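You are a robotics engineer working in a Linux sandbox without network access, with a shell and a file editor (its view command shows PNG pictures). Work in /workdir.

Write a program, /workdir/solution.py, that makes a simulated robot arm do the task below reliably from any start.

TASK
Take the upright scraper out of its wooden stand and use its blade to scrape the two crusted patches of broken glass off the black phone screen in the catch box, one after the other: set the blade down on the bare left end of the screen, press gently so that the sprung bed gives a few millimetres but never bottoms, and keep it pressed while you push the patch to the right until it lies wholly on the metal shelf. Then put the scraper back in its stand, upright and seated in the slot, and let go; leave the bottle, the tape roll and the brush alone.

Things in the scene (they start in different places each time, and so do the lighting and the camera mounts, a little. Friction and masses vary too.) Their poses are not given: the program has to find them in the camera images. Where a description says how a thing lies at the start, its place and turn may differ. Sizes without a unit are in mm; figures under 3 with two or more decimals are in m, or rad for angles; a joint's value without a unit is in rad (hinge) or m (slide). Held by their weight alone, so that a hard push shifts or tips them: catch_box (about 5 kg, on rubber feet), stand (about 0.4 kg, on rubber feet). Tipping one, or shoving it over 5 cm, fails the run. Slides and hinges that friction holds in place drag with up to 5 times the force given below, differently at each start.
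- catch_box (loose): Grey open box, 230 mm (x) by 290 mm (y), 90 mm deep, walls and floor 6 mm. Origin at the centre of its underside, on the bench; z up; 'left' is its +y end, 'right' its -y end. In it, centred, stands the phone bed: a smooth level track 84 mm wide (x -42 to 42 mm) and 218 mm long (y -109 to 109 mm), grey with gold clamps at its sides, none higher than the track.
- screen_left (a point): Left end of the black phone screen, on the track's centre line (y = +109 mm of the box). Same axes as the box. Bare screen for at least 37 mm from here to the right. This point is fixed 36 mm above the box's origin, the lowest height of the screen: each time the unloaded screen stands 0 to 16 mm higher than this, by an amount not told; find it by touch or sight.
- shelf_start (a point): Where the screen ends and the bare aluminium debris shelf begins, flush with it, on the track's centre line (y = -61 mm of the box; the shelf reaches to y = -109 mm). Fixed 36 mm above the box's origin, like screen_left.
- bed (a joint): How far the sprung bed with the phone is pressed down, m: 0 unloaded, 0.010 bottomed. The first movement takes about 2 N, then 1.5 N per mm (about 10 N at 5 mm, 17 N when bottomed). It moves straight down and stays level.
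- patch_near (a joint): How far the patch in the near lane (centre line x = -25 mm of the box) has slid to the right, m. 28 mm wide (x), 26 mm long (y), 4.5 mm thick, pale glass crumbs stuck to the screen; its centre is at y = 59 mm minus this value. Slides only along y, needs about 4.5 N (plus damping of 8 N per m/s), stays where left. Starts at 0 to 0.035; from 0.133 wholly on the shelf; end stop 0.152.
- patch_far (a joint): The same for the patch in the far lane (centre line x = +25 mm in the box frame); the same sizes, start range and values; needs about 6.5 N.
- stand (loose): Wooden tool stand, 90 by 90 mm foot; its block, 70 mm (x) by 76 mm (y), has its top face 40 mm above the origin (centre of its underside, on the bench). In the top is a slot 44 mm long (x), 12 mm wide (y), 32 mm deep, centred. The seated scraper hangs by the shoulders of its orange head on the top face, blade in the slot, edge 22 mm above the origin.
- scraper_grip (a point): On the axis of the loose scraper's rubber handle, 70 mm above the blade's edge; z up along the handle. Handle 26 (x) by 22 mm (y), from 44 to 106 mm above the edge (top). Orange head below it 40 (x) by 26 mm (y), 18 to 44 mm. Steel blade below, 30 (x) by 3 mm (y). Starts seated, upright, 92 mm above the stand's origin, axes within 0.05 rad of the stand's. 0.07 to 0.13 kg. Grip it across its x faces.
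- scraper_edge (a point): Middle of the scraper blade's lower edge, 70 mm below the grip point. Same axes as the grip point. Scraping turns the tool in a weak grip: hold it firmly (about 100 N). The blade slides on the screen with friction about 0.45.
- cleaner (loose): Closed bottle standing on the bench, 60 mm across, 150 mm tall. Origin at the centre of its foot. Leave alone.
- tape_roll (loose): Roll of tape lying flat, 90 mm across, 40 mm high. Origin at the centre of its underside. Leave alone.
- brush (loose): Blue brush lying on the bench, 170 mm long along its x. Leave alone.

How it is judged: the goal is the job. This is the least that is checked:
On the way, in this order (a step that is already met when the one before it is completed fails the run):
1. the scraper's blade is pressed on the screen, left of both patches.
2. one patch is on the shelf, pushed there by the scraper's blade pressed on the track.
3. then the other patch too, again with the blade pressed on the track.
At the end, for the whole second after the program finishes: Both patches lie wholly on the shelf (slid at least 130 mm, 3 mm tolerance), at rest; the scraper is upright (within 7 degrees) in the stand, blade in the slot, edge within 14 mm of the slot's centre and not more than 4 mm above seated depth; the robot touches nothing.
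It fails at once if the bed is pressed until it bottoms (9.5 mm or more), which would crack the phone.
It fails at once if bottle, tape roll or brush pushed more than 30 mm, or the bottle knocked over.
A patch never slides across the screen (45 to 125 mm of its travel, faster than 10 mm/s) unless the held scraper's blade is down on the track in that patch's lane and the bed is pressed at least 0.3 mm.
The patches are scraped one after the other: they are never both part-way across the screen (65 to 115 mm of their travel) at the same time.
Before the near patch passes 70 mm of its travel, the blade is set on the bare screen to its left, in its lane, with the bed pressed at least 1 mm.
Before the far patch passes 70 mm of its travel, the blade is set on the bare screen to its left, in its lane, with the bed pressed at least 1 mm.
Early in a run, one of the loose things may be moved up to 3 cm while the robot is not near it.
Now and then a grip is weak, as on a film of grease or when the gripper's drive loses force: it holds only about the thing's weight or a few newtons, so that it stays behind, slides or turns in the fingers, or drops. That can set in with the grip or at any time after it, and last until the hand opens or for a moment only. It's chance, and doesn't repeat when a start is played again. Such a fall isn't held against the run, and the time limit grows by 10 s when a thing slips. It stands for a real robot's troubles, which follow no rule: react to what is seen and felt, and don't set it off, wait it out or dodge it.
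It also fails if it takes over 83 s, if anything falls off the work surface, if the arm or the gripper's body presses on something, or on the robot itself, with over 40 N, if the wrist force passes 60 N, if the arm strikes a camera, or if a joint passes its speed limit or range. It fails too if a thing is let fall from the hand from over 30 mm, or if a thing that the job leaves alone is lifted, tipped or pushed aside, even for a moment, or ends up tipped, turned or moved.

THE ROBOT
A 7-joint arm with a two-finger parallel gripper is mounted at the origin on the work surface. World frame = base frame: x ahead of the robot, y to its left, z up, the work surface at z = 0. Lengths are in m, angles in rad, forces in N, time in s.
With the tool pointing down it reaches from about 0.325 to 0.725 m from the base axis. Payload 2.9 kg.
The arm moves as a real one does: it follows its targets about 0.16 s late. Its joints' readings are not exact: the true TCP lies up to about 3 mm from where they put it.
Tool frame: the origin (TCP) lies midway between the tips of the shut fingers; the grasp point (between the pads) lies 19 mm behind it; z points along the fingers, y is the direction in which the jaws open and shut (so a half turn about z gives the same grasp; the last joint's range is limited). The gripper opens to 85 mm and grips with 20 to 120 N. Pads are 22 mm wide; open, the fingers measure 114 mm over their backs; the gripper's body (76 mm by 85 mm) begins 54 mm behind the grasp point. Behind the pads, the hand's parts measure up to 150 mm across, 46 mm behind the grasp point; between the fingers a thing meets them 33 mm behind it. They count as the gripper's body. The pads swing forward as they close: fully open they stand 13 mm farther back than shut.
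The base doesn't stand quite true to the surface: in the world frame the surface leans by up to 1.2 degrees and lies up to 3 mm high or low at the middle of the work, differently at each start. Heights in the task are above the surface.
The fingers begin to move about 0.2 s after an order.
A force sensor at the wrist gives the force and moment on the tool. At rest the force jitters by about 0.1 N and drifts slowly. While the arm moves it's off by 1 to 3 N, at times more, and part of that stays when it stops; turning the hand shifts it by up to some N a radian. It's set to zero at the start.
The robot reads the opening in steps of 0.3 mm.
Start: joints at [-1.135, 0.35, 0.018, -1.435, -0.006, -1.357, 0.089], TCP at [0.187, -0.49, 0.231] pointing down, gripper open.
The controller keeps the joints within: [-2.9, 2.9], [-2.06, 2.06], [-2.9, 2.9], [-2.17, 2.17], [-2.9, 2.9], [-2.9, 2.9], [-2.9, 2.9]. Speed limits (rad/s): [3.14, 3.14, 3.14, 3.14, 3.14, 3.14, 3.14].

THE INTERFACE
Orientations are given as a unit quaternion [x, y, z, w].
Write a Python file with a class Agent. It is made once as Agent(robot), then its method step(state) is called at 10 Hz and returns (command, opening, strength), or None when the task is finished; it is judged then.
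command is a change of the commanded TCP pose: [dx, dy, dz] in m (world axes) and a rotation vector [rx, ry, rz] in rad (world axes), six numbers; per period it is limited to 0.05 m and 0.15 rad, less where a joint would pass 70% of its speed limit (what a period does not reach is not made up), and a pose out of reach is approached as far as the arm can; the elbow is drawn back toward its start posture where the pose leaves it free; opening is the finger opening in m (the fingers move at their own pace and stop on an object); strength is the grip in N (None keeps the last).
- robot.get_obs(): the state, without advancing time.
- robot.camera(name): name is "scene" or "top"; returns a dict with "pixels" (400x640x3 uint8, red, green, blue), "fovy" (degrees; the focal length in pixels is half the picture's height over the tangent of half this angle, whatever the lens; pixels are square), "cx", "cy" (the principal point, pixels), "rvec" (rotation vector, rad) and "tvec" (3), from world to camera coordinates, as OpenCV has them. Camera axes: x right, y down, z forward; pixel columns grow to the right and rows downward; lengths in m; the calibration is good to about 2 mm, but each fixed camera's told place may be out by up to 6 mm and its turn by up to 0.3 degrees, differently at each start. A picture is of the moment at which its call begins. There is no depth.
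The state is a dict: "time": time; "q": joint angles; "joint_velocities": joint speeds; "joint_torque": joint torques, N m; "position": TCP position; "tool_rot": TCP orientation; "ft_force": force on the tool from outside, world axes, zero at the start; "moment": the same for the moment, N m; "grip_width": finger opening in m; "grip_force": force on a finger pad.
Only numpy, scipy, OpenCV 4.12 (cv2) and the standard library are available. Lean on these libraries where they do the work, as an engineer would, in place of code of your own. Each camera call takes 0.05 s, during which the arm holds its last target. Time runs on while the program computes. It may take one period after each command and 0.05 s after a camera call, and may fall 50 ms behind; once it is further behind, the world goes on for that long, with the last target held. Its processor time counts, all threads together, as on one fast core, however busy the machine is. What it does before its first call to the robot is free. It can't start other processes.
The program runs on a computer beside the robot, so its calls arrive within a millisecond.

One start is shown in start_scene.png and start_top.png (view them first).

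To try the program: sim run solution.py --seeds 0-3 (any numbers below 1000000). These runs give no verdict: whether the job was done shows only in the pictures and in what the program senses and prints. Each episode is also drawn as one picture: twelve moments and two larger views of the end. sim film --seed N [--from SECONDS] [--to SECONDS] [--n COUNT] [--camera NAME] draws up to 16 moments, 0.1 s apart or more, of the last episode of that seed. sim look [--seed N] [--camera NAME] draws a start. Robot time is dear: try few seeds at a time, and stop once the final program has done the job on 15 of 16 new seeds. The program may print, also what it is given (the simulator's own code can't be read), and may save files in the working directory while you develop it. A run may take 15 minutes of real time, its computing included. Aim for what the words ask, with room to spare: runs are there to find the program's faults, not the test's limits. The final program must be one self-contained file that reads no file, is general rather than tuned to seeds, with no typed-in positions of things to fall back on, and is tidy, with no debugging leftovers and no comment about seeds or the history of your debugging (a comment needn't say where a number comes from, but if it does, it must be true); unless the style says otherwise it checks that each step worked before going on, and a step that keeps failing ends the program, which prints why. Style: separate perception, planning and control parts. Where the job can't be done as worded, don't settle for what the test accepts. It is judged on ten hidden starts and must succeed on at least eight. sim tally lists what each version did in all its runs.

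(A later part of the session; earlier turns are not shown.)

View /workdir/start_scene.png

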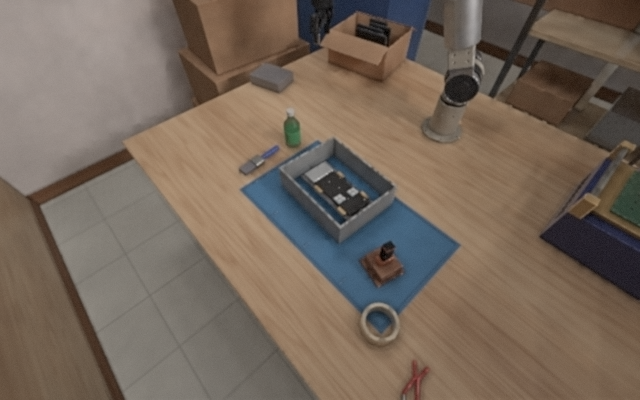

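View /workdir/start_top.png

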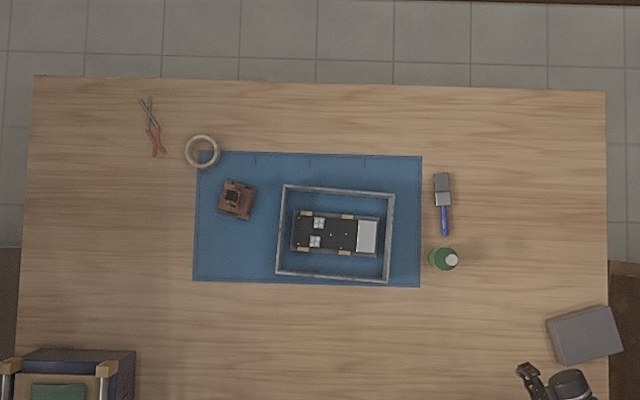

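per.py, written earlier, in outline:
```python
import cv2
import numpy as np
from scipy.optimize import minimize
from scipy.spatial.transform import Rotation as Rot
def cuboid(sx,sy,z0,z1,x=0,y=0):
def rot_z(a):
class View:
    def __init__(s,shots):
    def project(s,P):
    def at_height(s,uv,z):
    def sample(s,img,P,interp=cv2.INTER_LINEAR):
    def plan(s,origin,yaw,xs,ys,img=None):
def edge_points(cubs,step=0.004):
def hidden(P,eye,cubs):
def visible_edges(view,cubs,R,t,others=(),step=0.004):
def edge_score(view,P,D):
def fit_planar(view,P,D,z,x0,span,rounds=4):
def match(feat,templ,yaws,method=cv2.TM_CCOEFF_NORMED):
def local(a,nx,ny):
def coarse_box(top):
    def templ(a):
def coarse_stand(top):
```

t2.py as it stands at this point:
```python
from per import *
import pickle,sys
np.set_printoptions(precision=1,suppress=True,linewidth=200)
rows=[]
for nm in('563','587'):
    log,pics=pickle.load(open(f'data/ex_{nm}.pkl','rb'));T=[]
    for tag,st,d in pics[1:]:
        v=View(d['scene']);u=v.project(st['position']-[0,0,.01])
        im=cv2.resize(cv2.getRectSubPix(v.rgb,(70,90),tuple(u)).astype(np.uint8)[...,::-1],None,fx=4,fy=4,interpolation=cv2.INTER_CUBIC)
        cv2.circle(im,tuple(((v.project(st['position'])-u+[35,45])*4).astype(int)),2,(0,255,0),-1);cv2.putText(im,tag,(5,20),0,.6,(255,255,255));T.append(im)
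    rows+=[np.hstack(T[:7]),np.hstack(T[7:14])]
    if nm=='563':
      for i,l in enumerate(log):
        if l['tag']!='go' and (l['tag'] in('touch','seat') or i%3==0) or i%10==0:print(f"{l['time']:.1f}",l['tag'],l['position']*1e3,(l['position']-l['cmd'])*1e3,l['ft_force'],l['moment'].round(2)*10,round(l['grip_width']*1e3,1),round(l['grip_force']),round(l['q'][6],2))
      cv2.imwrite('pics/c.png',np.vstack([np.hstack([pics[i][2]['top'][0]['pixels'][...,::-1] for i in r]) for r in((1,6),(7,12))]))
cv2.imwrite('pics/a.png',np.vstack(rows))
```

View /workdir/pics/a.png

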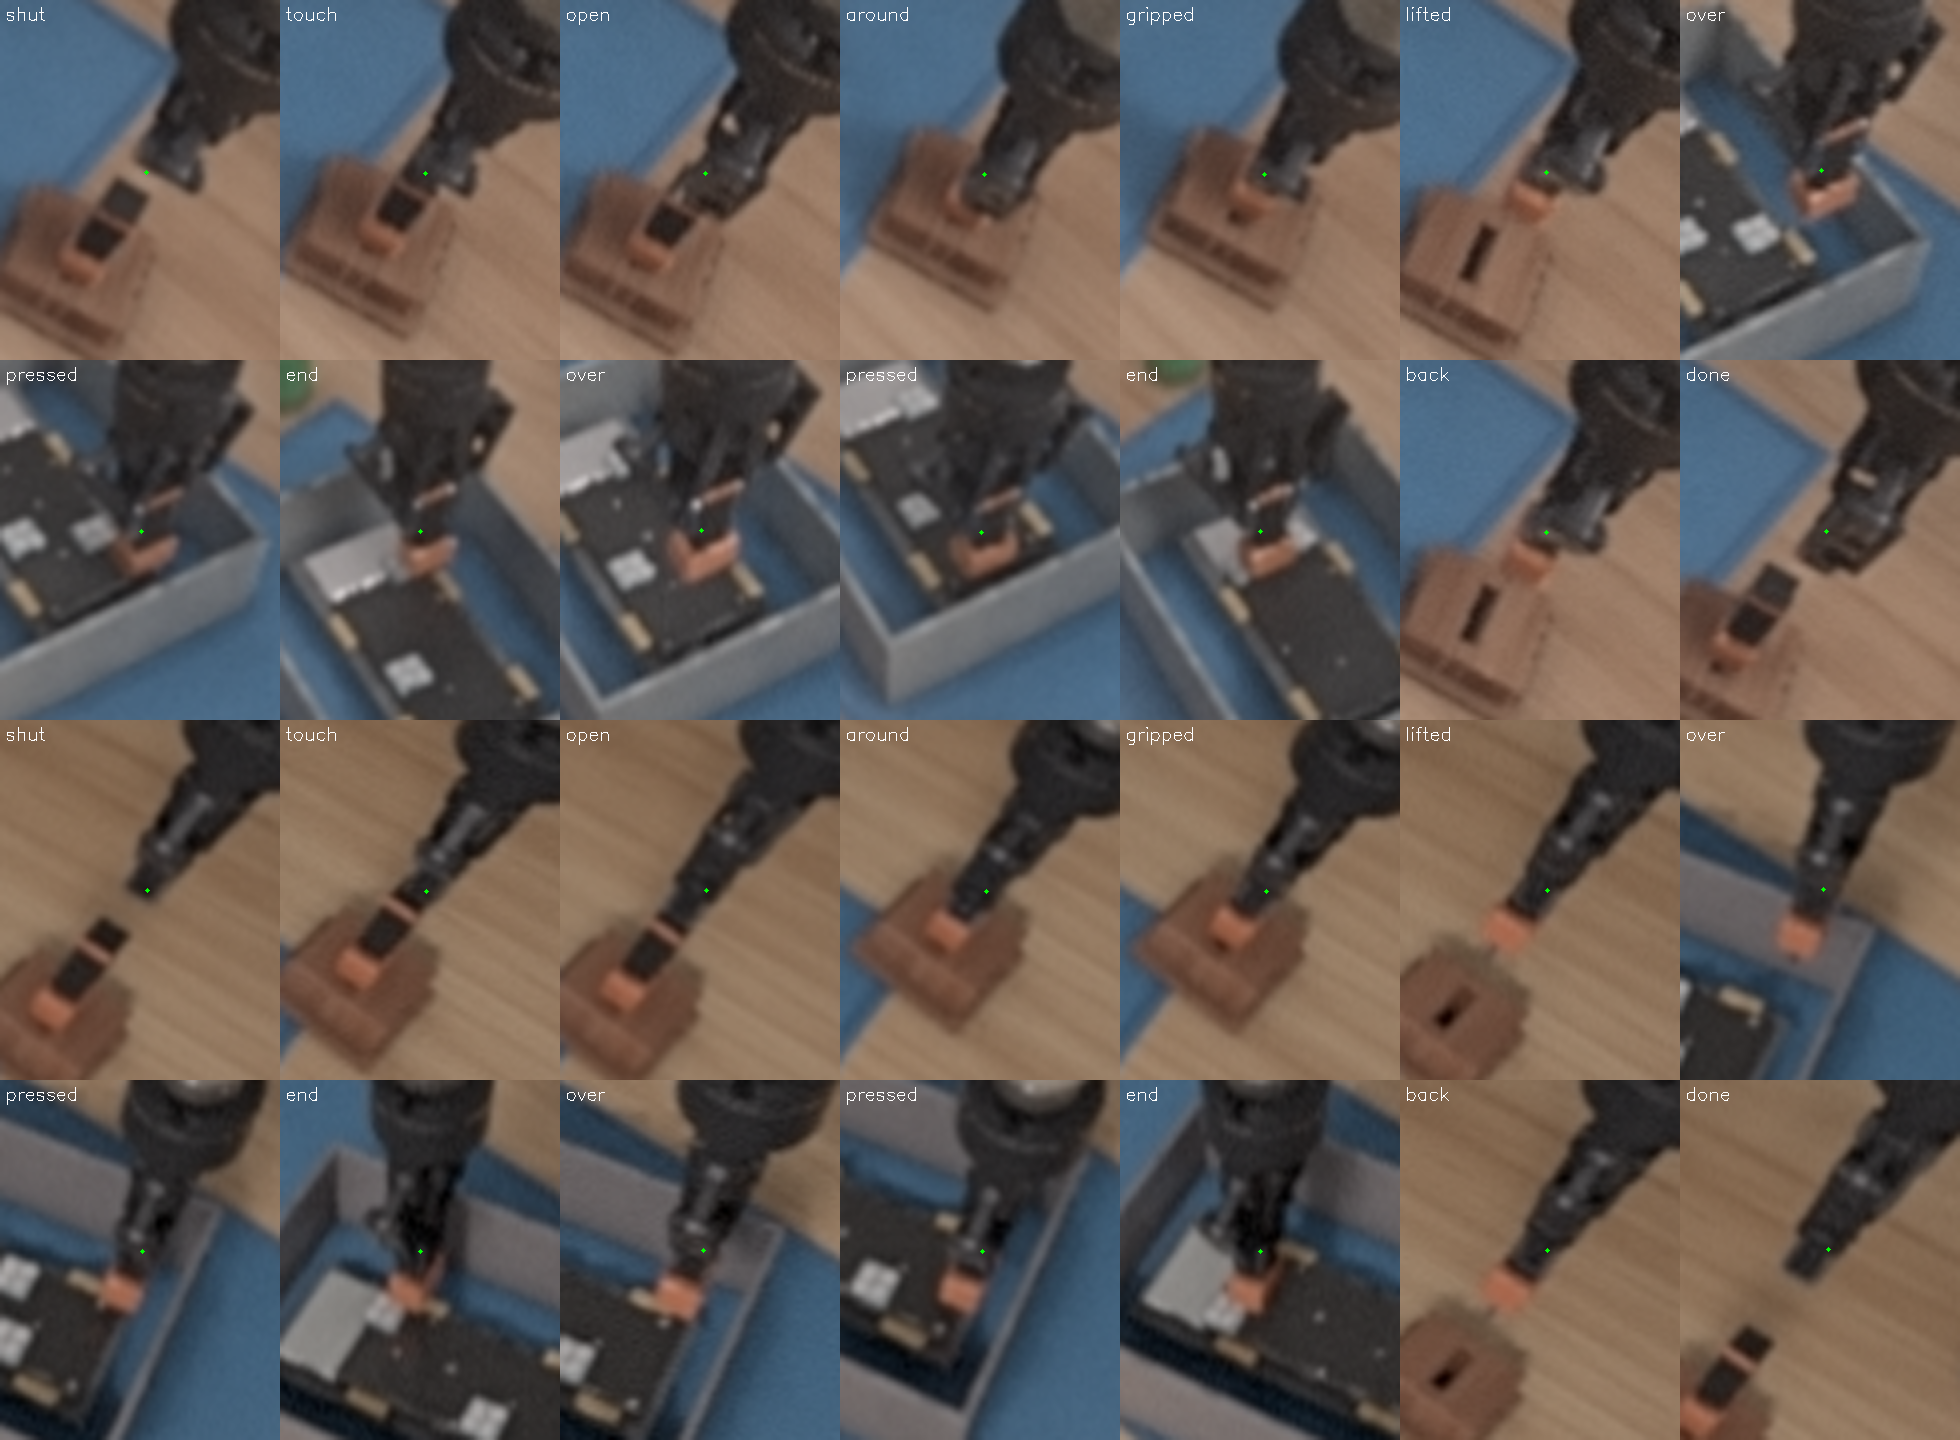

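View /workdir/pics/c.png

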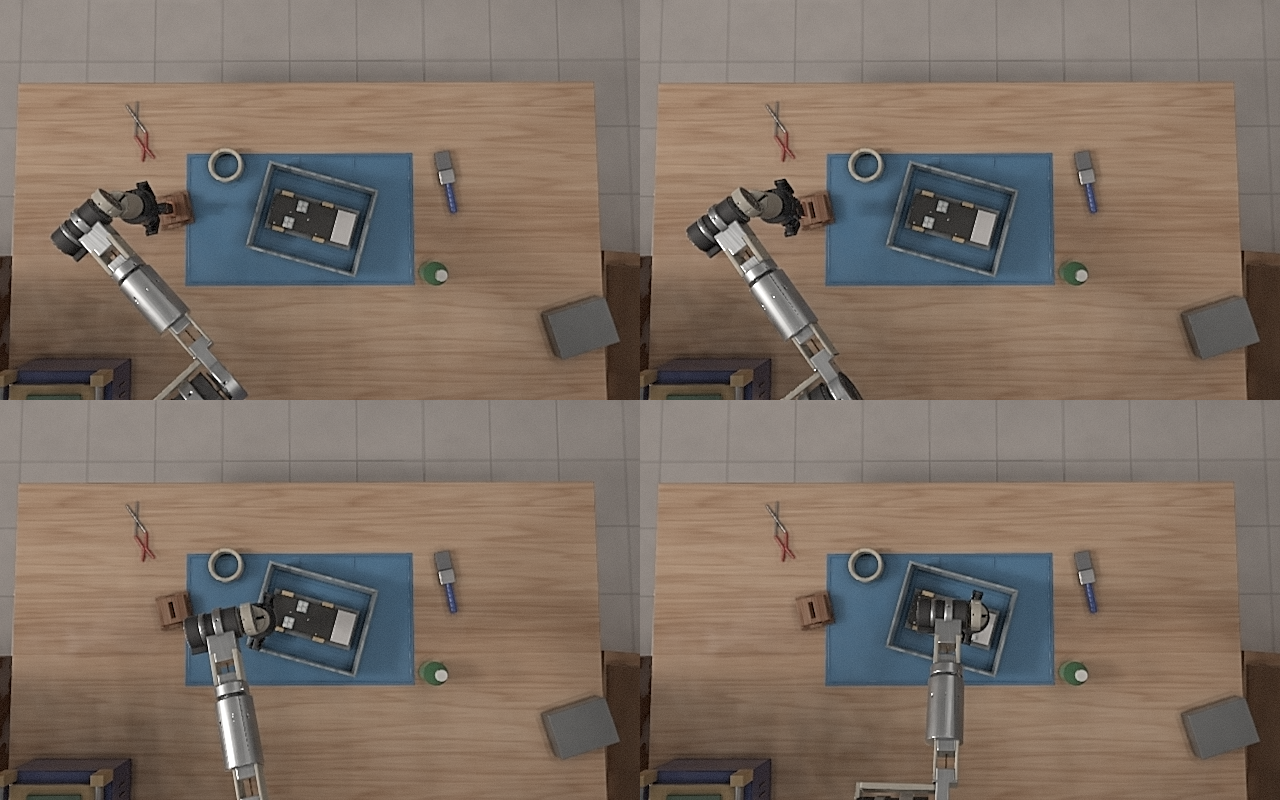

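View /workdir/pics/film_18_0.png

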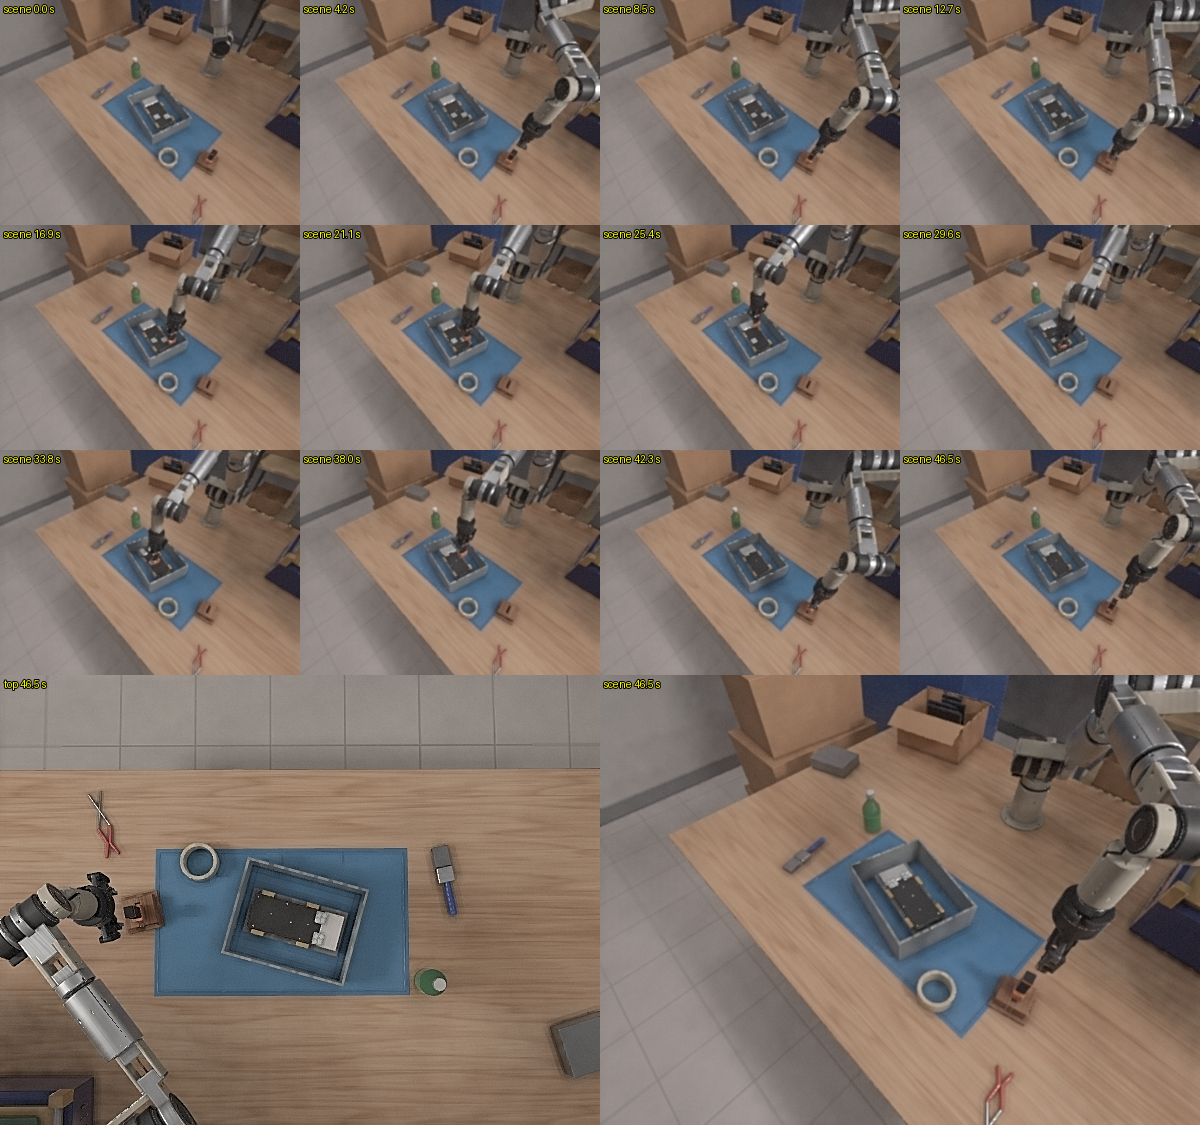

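```bash
cd /workdir; cat > t3.py <<'E'
from per import *
import pickle
np.set_printoptions(precision=1,suppress=True,linewidth=200)
DOWN=np.array([[0,1,0],[1,0,0],[0,0,-1.]])
log,pics=pickle.load(open(f'data/ex_587.pkl','rb'))
for i,l in enumerate(log):
    if l['tag'] in('scrape',) and i%4==0 or (l['tag'] in('touch','close') and i%5==0):
        R=Rot.from_quat(l['tool_rot']).as_matrix()
        print(f"{l['time']:.1f}",l['tag'],l['position']*1e3,(l['position']-l['cmd'])*1e3,l['ft_force'],np.degrees(R[:2,2]),np.degrees(np.arctan2(R[1,1],R[0,1])).round(1),round(l['grip_width']*1e3,1))
for i in range(0,16,2):
    d=pickle.load(open(f'data/g{i}.pkl','rb'));V=[View(d[n]) for n in('top','scene')]
    s,_=coarse_stand(V[0]);o=[]
    for v in V:
        im=v.plan([s[1],s[2],.04],s[3],np.arange(-.03,.03,.002),np.arange(-.03,.03,.002)).reshape(-1,3)
        u=np.round(v.project([s[1],s[2],.07])).astype(int);r=v.rgb[u[1]-14:u[1]+14,u[0]-14:u[0]+14].reshape(-1,3)
        o+=[np.median(im,0),r[np.argsort(r[:,0]-r[:,1])[-15:]].mean(0),r[np.argsort(r.sum(1))[20:60]].mean(0),np.median(v.plan([.5,0,0],0,np.arange(-.3,.3,.01),np.arange(-.5,.5,.01)).reshape(-1,3),0)]
    print(*[x.astype(int) for x in o])
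E
python3 t3.py
```

```text
5.3 touch [396.7 340.  143.3] [-0.3 -2.9  2.1] [-0.1  0.8  0.2] [-0.1  0.1] -4.9 0.0
5.8 touch [397.8 341.  140.9] [ 0.8 -1.9  3.7] [0.  0.6 0.2] [0.  0.3] -4.9 0.0
6.3 touch [396.1 344.  137. ] [-0.8  1.1  3.8] [-0.9  1.5 -0.2] [-0.   0.4] -4.6 0.0
6.8 touch [397.9 341.5 133.1] [ 0.9 -1.4  3.9] [ 0.   1.  -0.1] [0.1 0.3] -4.9 0.0
7.3 touch [398.2 341.5 130.1] [ 1.2 -1.4  4.1] [-1.3  0.2  6. ] [0.1 0.3] -4.9 0.0
11.6 close [397.6 340.9  83.4] [ 0.6 -2.   2.3] [ 0.3  0.6 -0.1] [0.  0.3] -4.9 46.9
12.1 close [397.8 340.8  83.7] [ 0.8 -2.1  2.6] [0.4 0.8 5.7] [0.1 0.3] -5.1 24.4
16.9 touch [542.4 169.5 121.9] [ 1.2 -1.8  3.9] [-0.1  0.7 -0.5] [0.  0.3] 14.6 24.4
17.4 touch [542.5 168.5 117.4] [ 1.3 -2.8  4.4] [-0.1  0.7 -0.8] [-0.   0.2] 14.5 24.4
17.9 touch [542.2 169.7 112.2] [ 1.  -1.6  4.2] [ 0.1  0.9 -0.7] [-0.   0.3] 14.5 24.4
18.4 touch [542.2 169.6 107.3] [ 1.1 -1.6  4.3] [-0.2  0.6 -0.5] [-0.   0.3] 14.5 24.4
18.9 touch [542.2 169.6 102.2] [ 1.1 -1.7  4.2] [ 0.   0.3 -0.7] [-0.   0.3] 14.5 24.4
19.4 touch [542.5 169.6  97.9] [ 1.4 -1.7  4.9] [-0.7 -0.   4.5] [0.  0.3] 14.5 24.4
19.9 touch [542.5 169.5  96.5] [ 1.3 -1.7  3.5] [-1.3 -0.1  6.3] [0.  0.3] 14.5 24.4
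20.2 scrape [542.5 169.5  96.4] [0.6 1.1 3.7] [-1.7  0.4  6.4] [0.  0.3] 14.5 24.4
20.6 scrape [545.9 161.6  96.4] [1.1 4.9 4.2] [-0.6  1.8  6.7] [0.2 0.4] 14.7 24.4
21.0 scrape [548.9 150.8  96. ] [1.  5.6 4.1] [-0.6  1.9  7.1] [0.2 0.4] 14.8 24.4
21.4 scrape [551.9 139.8  95.6] [1.  6.3 4. ] [-0.5  2.   7.6] [0.2 0.4] 14.9 24.4
21.8 scrape [554.9 128.   95.3] [1.  6.1 3.5] [-0.4  2.5  8.4] [0.2 0.4] 14.9 24.4
22.2 scrape [557.7 116.2  94.8] [0.8 5.9 2.9] [-0.2  2.5  8.8] [0.3 0.3] 14.9 24.4
22.6 scrape [559.  110.3  94.1] [-0.8 11.6  1.5] [-3.1 12.3 10.1] [0.2 0.8] 15.2 24.4
23.0 scrape [561.4 101.3  94.5] [-1.5 14.3  1. ] [-3.8 14.3  9.1] [0.1 0.9] 15.3 24.4
23.4 scrape [564.5  89.5  95. ] [-1.4 14.1  0.9] [-3.3 14.1  8.3] [0.1 0.9] 15.3 24.4
23.8 scrape [567.4  78.2  95.1] [-1.4 14.4  0.9] [-3.1 13.8  8.3] [0.1 0.9] 15.3 24.4
24.2 scrape [570.4  66.7  95.3] [-1.4 14.5  0.8] [-2.9 14.1  8.2] [0.1 0.9] 15.3 24.4
24.6 scrape [573.4  55.3  95.3] [-1.5 14.7  0.8] [-2.4 14.3  7.5] [0.  0.9] 15.3 24.4
25.0 scrape [576.3  44.   95.3] [-1.5 15.   0.7] [-2.2 14.2  7.9] [-0.  1.] 15.3 24.4
25.4 scrape [579.2  32.8  95.3] [-1.6 15.4  0.6] [-2.2 14.1  7.8] [-0.1  1. ] 15.2 24.4
25.8 scrape [580.3  28.5  95.2] [-0.5 11.2  0.6] [-1.7 14.2  7.6] [-0.1  1.1] 15.2 24.4
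29.2 touch [590.8 182.1 122.4] [ 1.2 -1.6  3.4] [ 0.1  1.  -0.9] [-0.   0.3] 14.6 24.4
29.7 touch [590.6 182.2 119.2] [ 1.  -1.6  4.2] [-0.1  0.7 -0.6] [-0.   0.3] 14.5 24.4
30.2 touch [590.6 182.2 114.2] [ 1.  -1.6  4.2] [-0.   1.  -0.7] [-0.   0.3] 14.5 24.4
30.7 touch [590.6 182.2 109.2] [ 1.  -1.6  4.2] [-0.1  0.9 -0.8] [-0.   0.3] 14.5 24.4
31.2 touch [590.6 182.2 104.2] [ 1.  -1.6  4.2] [-0.1  0.6 -0.6] [-0.   0.3] 14.5 24.4
31.7 touch [590.6 182.1  99.3] [ 1.1 -1.6  4.3] [-0.5  0.6  1.2] [-0.   0.3] 14.5 24.4
32.2 touch [591.  182.1  95.9] [ 1.4 -1.6  3.9] [-1.4  0.6  6.4] [0.  0.3] 14.3 24.4
32.9 scrape [591.  182.   95.6] [-0.   4.1  3.9] [-1.7  1.3  7. ] [0.  0.4] 14.3 24.4
33.3 scrape [594.3 172.7  95.4] [0.2 6.4 4. ] [-0.4  1.7  7.1] [0.2 0.4] 14.4 24.4
33.7 scrape [597.4 161.1  95.3] [0.3 6.4 4.1] [-0.5  2.   6.9] [0.2 0.4] 14.4 24.4
34.1 scrape [600.3 149.4  95.1] [0.2 6.3 4.3] [-0.   1.8  7.2] [0.2 0.4] 14.4 24.4
34.5 scrape [602.4 140.   94.4] [-0.6  8.5  3.5] [-1.2  5.8  8.7] [0.1 0.6] 14.9 24.4
34.9 scrape [603.3 136.3  93.6] [-2.7 16.4  2.1] [-3.8 13.4  9.9] [-0.   1.1] 15.6 24.4
35.3 scrape [606.2 125.1  93.5] [-2.9 16.8  1.1] [-3.7 13.8  9.7] [0.  1.1] 15.6 24.4
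35.7 scrape [609.2 113.4  94. ] [-2.8 16.8  0.9] [-3.6 13.7  9. ] [-0.   1.1] 15.6 24.4
36.1 scrape [612.3 101.6  94.4] [-2.8 16.6  0.8] [-3.4 13.7  8.5] [-0.   1.1] 15.6 24.4
36.5 scrape [615.3  89.8  94.6] [-2.7 16.4  0.8] [-3.2 14.   7.9] [-0.   1.1] 15.6 24.4
36.9 scrape [618.2  78.7  94.6] [-2.8 16.9  0.7] [-3.  13.8  8.1] [-0.1  1.1] 15.6 24.4
37.3 scrape [621.1  67.3  94.6] [-2.9 17.2  0.6] [-2.4 14.1  7.7] [-0.1  1.2] 15.6 24.4
37.7 scrape [624.1  56.   94.6] [-2.9 17.5  0.5] [-2.6 13.8  7.6] [-0.2  1.2] 15.5 24.4
38.1 scrape [626.9  44.9  94.5] [-2.3 15.1  0.4] [-3.  13.4  8.2] [-0.2  1.3] 15.5 24.4
[75 52 40] [143 106  87] [27 14  8] [129 108  98] [112  77  58] [174 119  93] [21 10  5] [145 118 108]
[92 66 52] [141 105  90] [27 15 10] [124 104  93] [106  73  57] [156  98  74] [42 30 24] [132 109  96]
[77 57 47] [138 104  87] [35 24 18] [126 107  95] [95 68 56] [130  89  71] [45 33 28] [139 116 101]
[81 59 48] [133  96  80] [43 26 18] [128 109  97] [121  86  72] [176 117  96] [53 40 38] [146 123 109]
[85 63 50] [117  88  74] [29 20 14] [121 102  96] [104  77  63] [124  82  63] [44 32 26] [133 111 103]
[67 46 35] [121  85  70] [34 22 16] [129 106  98] [91 60 47] [161 102  80] [31 17 12] [136 111 105]
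[79 56 44] [160 121 102] [33 19 13] [110 105  93] [113  76  57] [167 108  81] [51 38 32] [116 108  99]
[80 62 51] [138 103  85] [51 38 29] [125 107  97] [116  80  61] [146  96  72] [35 27 23] [135 114 104]
```

```bash
cd /workdir; cat > rf.py <<'E'
from per import *
import itertools
WOOD=(115,78,60);ORANGE=(175,108,78);BLACK=(48,44,43);DARK=(30,20,16);STEEL=(120,120,120)
def block(sx,sy,z0,z1,colour,x=0,y=0):
    return np.array(list(itertools.product((x-sx/2,x+sx/2),(y-sy/2,y+sy/2),(z0,z1))))*MM,colour
def placed(solids,R,t): return [(c@R.T+t,col) for c,col in solids]
FACES=np.array([[0,1,3,2],[4,6,7,5],[0,4,5,1],[2,3,7,6],[0,2,6,4],[1,5,7,3]])
def stand_model(foot=10): return [block(90,90,0,foot,WOOD),block(70,76,foot,40,WOOD),block(44,12,39.8,40,DARK)]
def scr_model(r0=97,r1=101,g=0): return [block(40,26,18,44,ORANGE),block(26,22,44,r0,BLACK),block(26+g,22+g,r0,r1,ORANGE),block(26,22,r1,106,BLACK)]
SS=4
class Patch:
    def __init__(s,view,solids,margin=7):
        uv=view.project(np.vstack([c for c,_ in solids]));s.view=view
        s.lo=np.floor(uv.min(0)).astype(int)-margin;s.size=np.ceil(uv.max(0)).astype(int)+margin-s.lo
        s.rgb=cv2.getRectSubPix(view.rgb,tuple(s.size),tuple(s.lo+(s.size-1)/2))
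    def labels(s,solids):
        im=np.zeros(s.size[::-1]*SS,np.uint8)
        for i,(c,_) in enumerate(solids):
            uv=np.round(((s.view.project(c)-s.lo+.5)*SS-.5)*16).astype(np.int32)
            mid=c[FACES].mean(1)
            for f in np.flatnonzero(((mid-c.mean(0))*(s.view.eye-mid)).sum(1)>0):
                cv2.fillConvexPoly(im,uv[FACES[f]],int(1+6*i+f),cv2.LINE_8,4)
        return im
    def shrink(s,im,sig):
        return cv2.GaussianBlur(cv2.resize(im,tuple(s.size),interpolation=cv2.INTER_AREA),(0,0),sig)
def fit(view,model,x0,step,psf,prior=None,search=6,blurs=(1.5,1,.5,.01,.01,.01,.01),dbg=None):
    x=np.array(x0,float);step=np.array(step,float);x0=x.copy()
    pt=Patch(view,model(x),7+search)
    nominal=np.array([(0,0,0)]+[col for _,col in model(x) for _ in range(6)],np.float32)
    def draw(x,colours,sig):
        lut=np.c_[colours,np.arange(len(colours))>0].astype(np.float32)
        return pt.shrink(np.take(lut,pt.labels(model(x)),0),sig)
    def jac(f): return np.stack([(f(x+d)-f(x-d)).ravel()/2 for d in np.diag(step)],1)
    if search:
        T=draw(x,nominal,psf)[search:-search,search:-search];m=(T[...,3]>.6)
        r=cv2.matchTemplate(pt.rgb,T[...,:3]/np.maximum(T[...,3:],.1),cv2.TM_CCOEFF_NORMED,mask=m.astype(np.uint8))
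        sh=np.array(cv2.minMaxLoc(np.nan_to_num(r))[3])-search
        J=jac(lambda x:view.project(np.vstack([c for c,_ in model(x)])).mean(0))[:,:2]
        x[:2]+=np.linalg.solve(J,sh)*step[:2];pt=Patch(view,model(x))
    for b in blurs:
        sig=np.hypot(b,psf);lab=pt.labels(model(x));seen=np.unique(lab)[1:]
        cov=np.dstack([pt.shrink((lab==k).astype(np.float32),sig) for k in seen]);a=cov.sum(2,keepdims=True)
        mask=cv2.dilate((pt.shrink((lab>0).astype(np.float32),.1)>.1).astype(np.uint8),cv2.getStructuringElement(cv2.MORPH_ELLIPSE,(5,5) if b<.7 else (7,7)))
        back=cv2.GaussianBlur(cv2.inpaint(pt.rgb.astype(np.uint8),mask,2,cv2.INPAINT_NS).astype(np.float32),(0,0),b)
        img=cv2.GaussianBlur(pt.rgb,(0,0),b)
        A=cov.reshape(-1,len(seen));y=(img-(1-a)*back).reshape(-1,3);lam=1+10*b
        col=nominal.copy();col[seen]=np.linalg.solve(A.T@A+lam*np.eye(len(seen)),A.T@y+lam*nominal[seen])
        def res(x):
            d=draw(x,col,sig);r=d[...,:3]+(1-d[...,3:])*back-img
            return (r-.7*r.mean(2,keepdims=True))[mask>0]
        J=jac(res)
        for _ in range(2):
            r=res(x);w=np.repeat(1/(1+(r**2).sum(1)/8**2),3);H=J.T@(J*w[:,None]);g=J.T@(w*r.ravel())
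            if prior is not None:
                p=(10*step/prior)**2;H=H+np.diag(p);g=g+p*(x-x0)/step
            x=x-np.clip(np.linalg.solve(H+1e-6*np.eye(len(x)),g),-3,3)*step
    r=res(x)
    if dbg is not None:
        d=draw(x,col,sig);up=lambda i:cv2.resize(cv2.getRectSubPix(i.astype(np.float32),(60,60),tuple(pt.size/2)),None,fx=4,fy=4,interpolation=cv2.INTER_CUBIC)[...,::-1].clip(0,255).astype(np.uint8)
        dbg.append(np.hstack([up(img),up(d[...,:3]+(1-d[...,3:])*back)]))
    return x,np.sqrt((r**2).mean())
def seated(x,S=stand_model(),C=scr_model()):
    R=rot_z(x[2]);return placed(S,R,np.r_[x[:2],0])+placed(C,R,np.r_[x[:2],.022]+R@[x[3],x[4],0])
if __name__=='__main__':
  import pickle,time
  np.set_printoptions(precision=1,suppress=True,linewidth=200)
  Z=[];D=[]
  for i in range(16):
    d=pickle.load(open(f'data/g{i}.pkl','rb'));V=[View(d[n][:1]) for n in('top','scene')]
    s,_=coarse_stand(V[0]);t=time.process_time()
    st=[.001,.001,.03,.001,.001]
    a,ea=fit(V[0],seated,[*s[1:],0,0],st,.5,dbg=Z,search=0)
    b,eb=fit(V[1],seated,a*[1,1,1,0,0],st,.8,dbg=Z)
    D.append(a-b);print(i,a*1e3,b*1e3,round(ea,1),round(eb,1),round(time.process_time()-t,2))
  print(np.mean(D,0)*1e3,np.std(D,0)*1e3)
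  cv2.imwrite('pics/a.png',np.vstack([np.hstack(Z[i:i+4]) for i in range(0,24,4)]))
E
python3 rf.py
```

View /workdir/pics/a.png

```text
0 [ 569.8  416.9 -442.7   -1.2    3.7] [ 561.   422.  -427.8   -2.6   -0.2] 6.6 5.5 0.66
1 [601.  361.4 214.3   0.1  -0.1] [585.6 358.6 213.1  -1.9  -1.7] 5.2 3.4 0.63
2 [393.5 349.  -83.4   1.8  -1.8] [401.3 338.7 -70.9   1.   -1.9] 4.5 2.9 0.63
3 [ 573.1  234.3 -334.     1.3   -3.7] [ 575.4  240.1 -336.2    0.    -3.3] 6.4 5.2 0.64
4 [428.8 228.6 316.3   1.   -2. ] [423.4 233.5 323.4  -0.6  -2.5] 5.3 3.0 0.62
5 [ 345.6  306.6 -452.6   -3.6   -1.1] [ 341.7  302.1 -422.    -4.2   -0.3] 4.8 3.7 0.64
6 [ 537.1  249.2 -327.1    4.8   -1.7] [ 534.8  248.3 -331.8    2.5   -1. ] 6.9 4.9 0.65
7 [ 511.6  304.4 -181.9    6.    -2. ] [ 515.   307.6 -176.8    0.7   -1.1] 5.0 4.2 0.63
8 [ 460.3  262.1 -133.8   -1.4   -0.9] [ 467.7  263.9 -119.1   -3.2    1.2] 4.7 3.4 0.64
9 [533.5 418.3 482.    0.1   4.3] [523.4 422.4 435.2  -0.3   0.5] 7.1 5.1 0.65
10 [ 414.   252.1 -366.6    2.    -2.8] [ 423.3  251.6 -379.5    2.9   -1. ] 6.0 4.5 0.6
11 [455.6 201.4 329.6  -0.6  -2.6] [454.1 202.7 322.7  -2.5  -1.4] 5.5 4.0 0.57
12 [ 535.2  360.9 -394.6    2.8    0.8] [ 539.7  358.8 -398.8    1.8   -0.2] 5.9 4.1 0.64
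13 [ 455.7  252.9 -150.9   -2.    -2.2] [ 457.8  250.1 -144.5   -1.5   -0.3] 5.1 3.8 0.66
14 [ 484.1  412.2 -505.8    3.6    0.3] [ 476.8  408.5 -476.9    1.6    1.2] 4.6 3.7 0.67
15 [481.4 380.8 164.9   1.1   3.4] [488.8 383.  195.9  -1.1   0.5] 7.1 3.9 0.67
[ 0.7 -0.  -4.5  1.4  0.2] [ 7.1  4.2 18.7  1.3  1.9]
```

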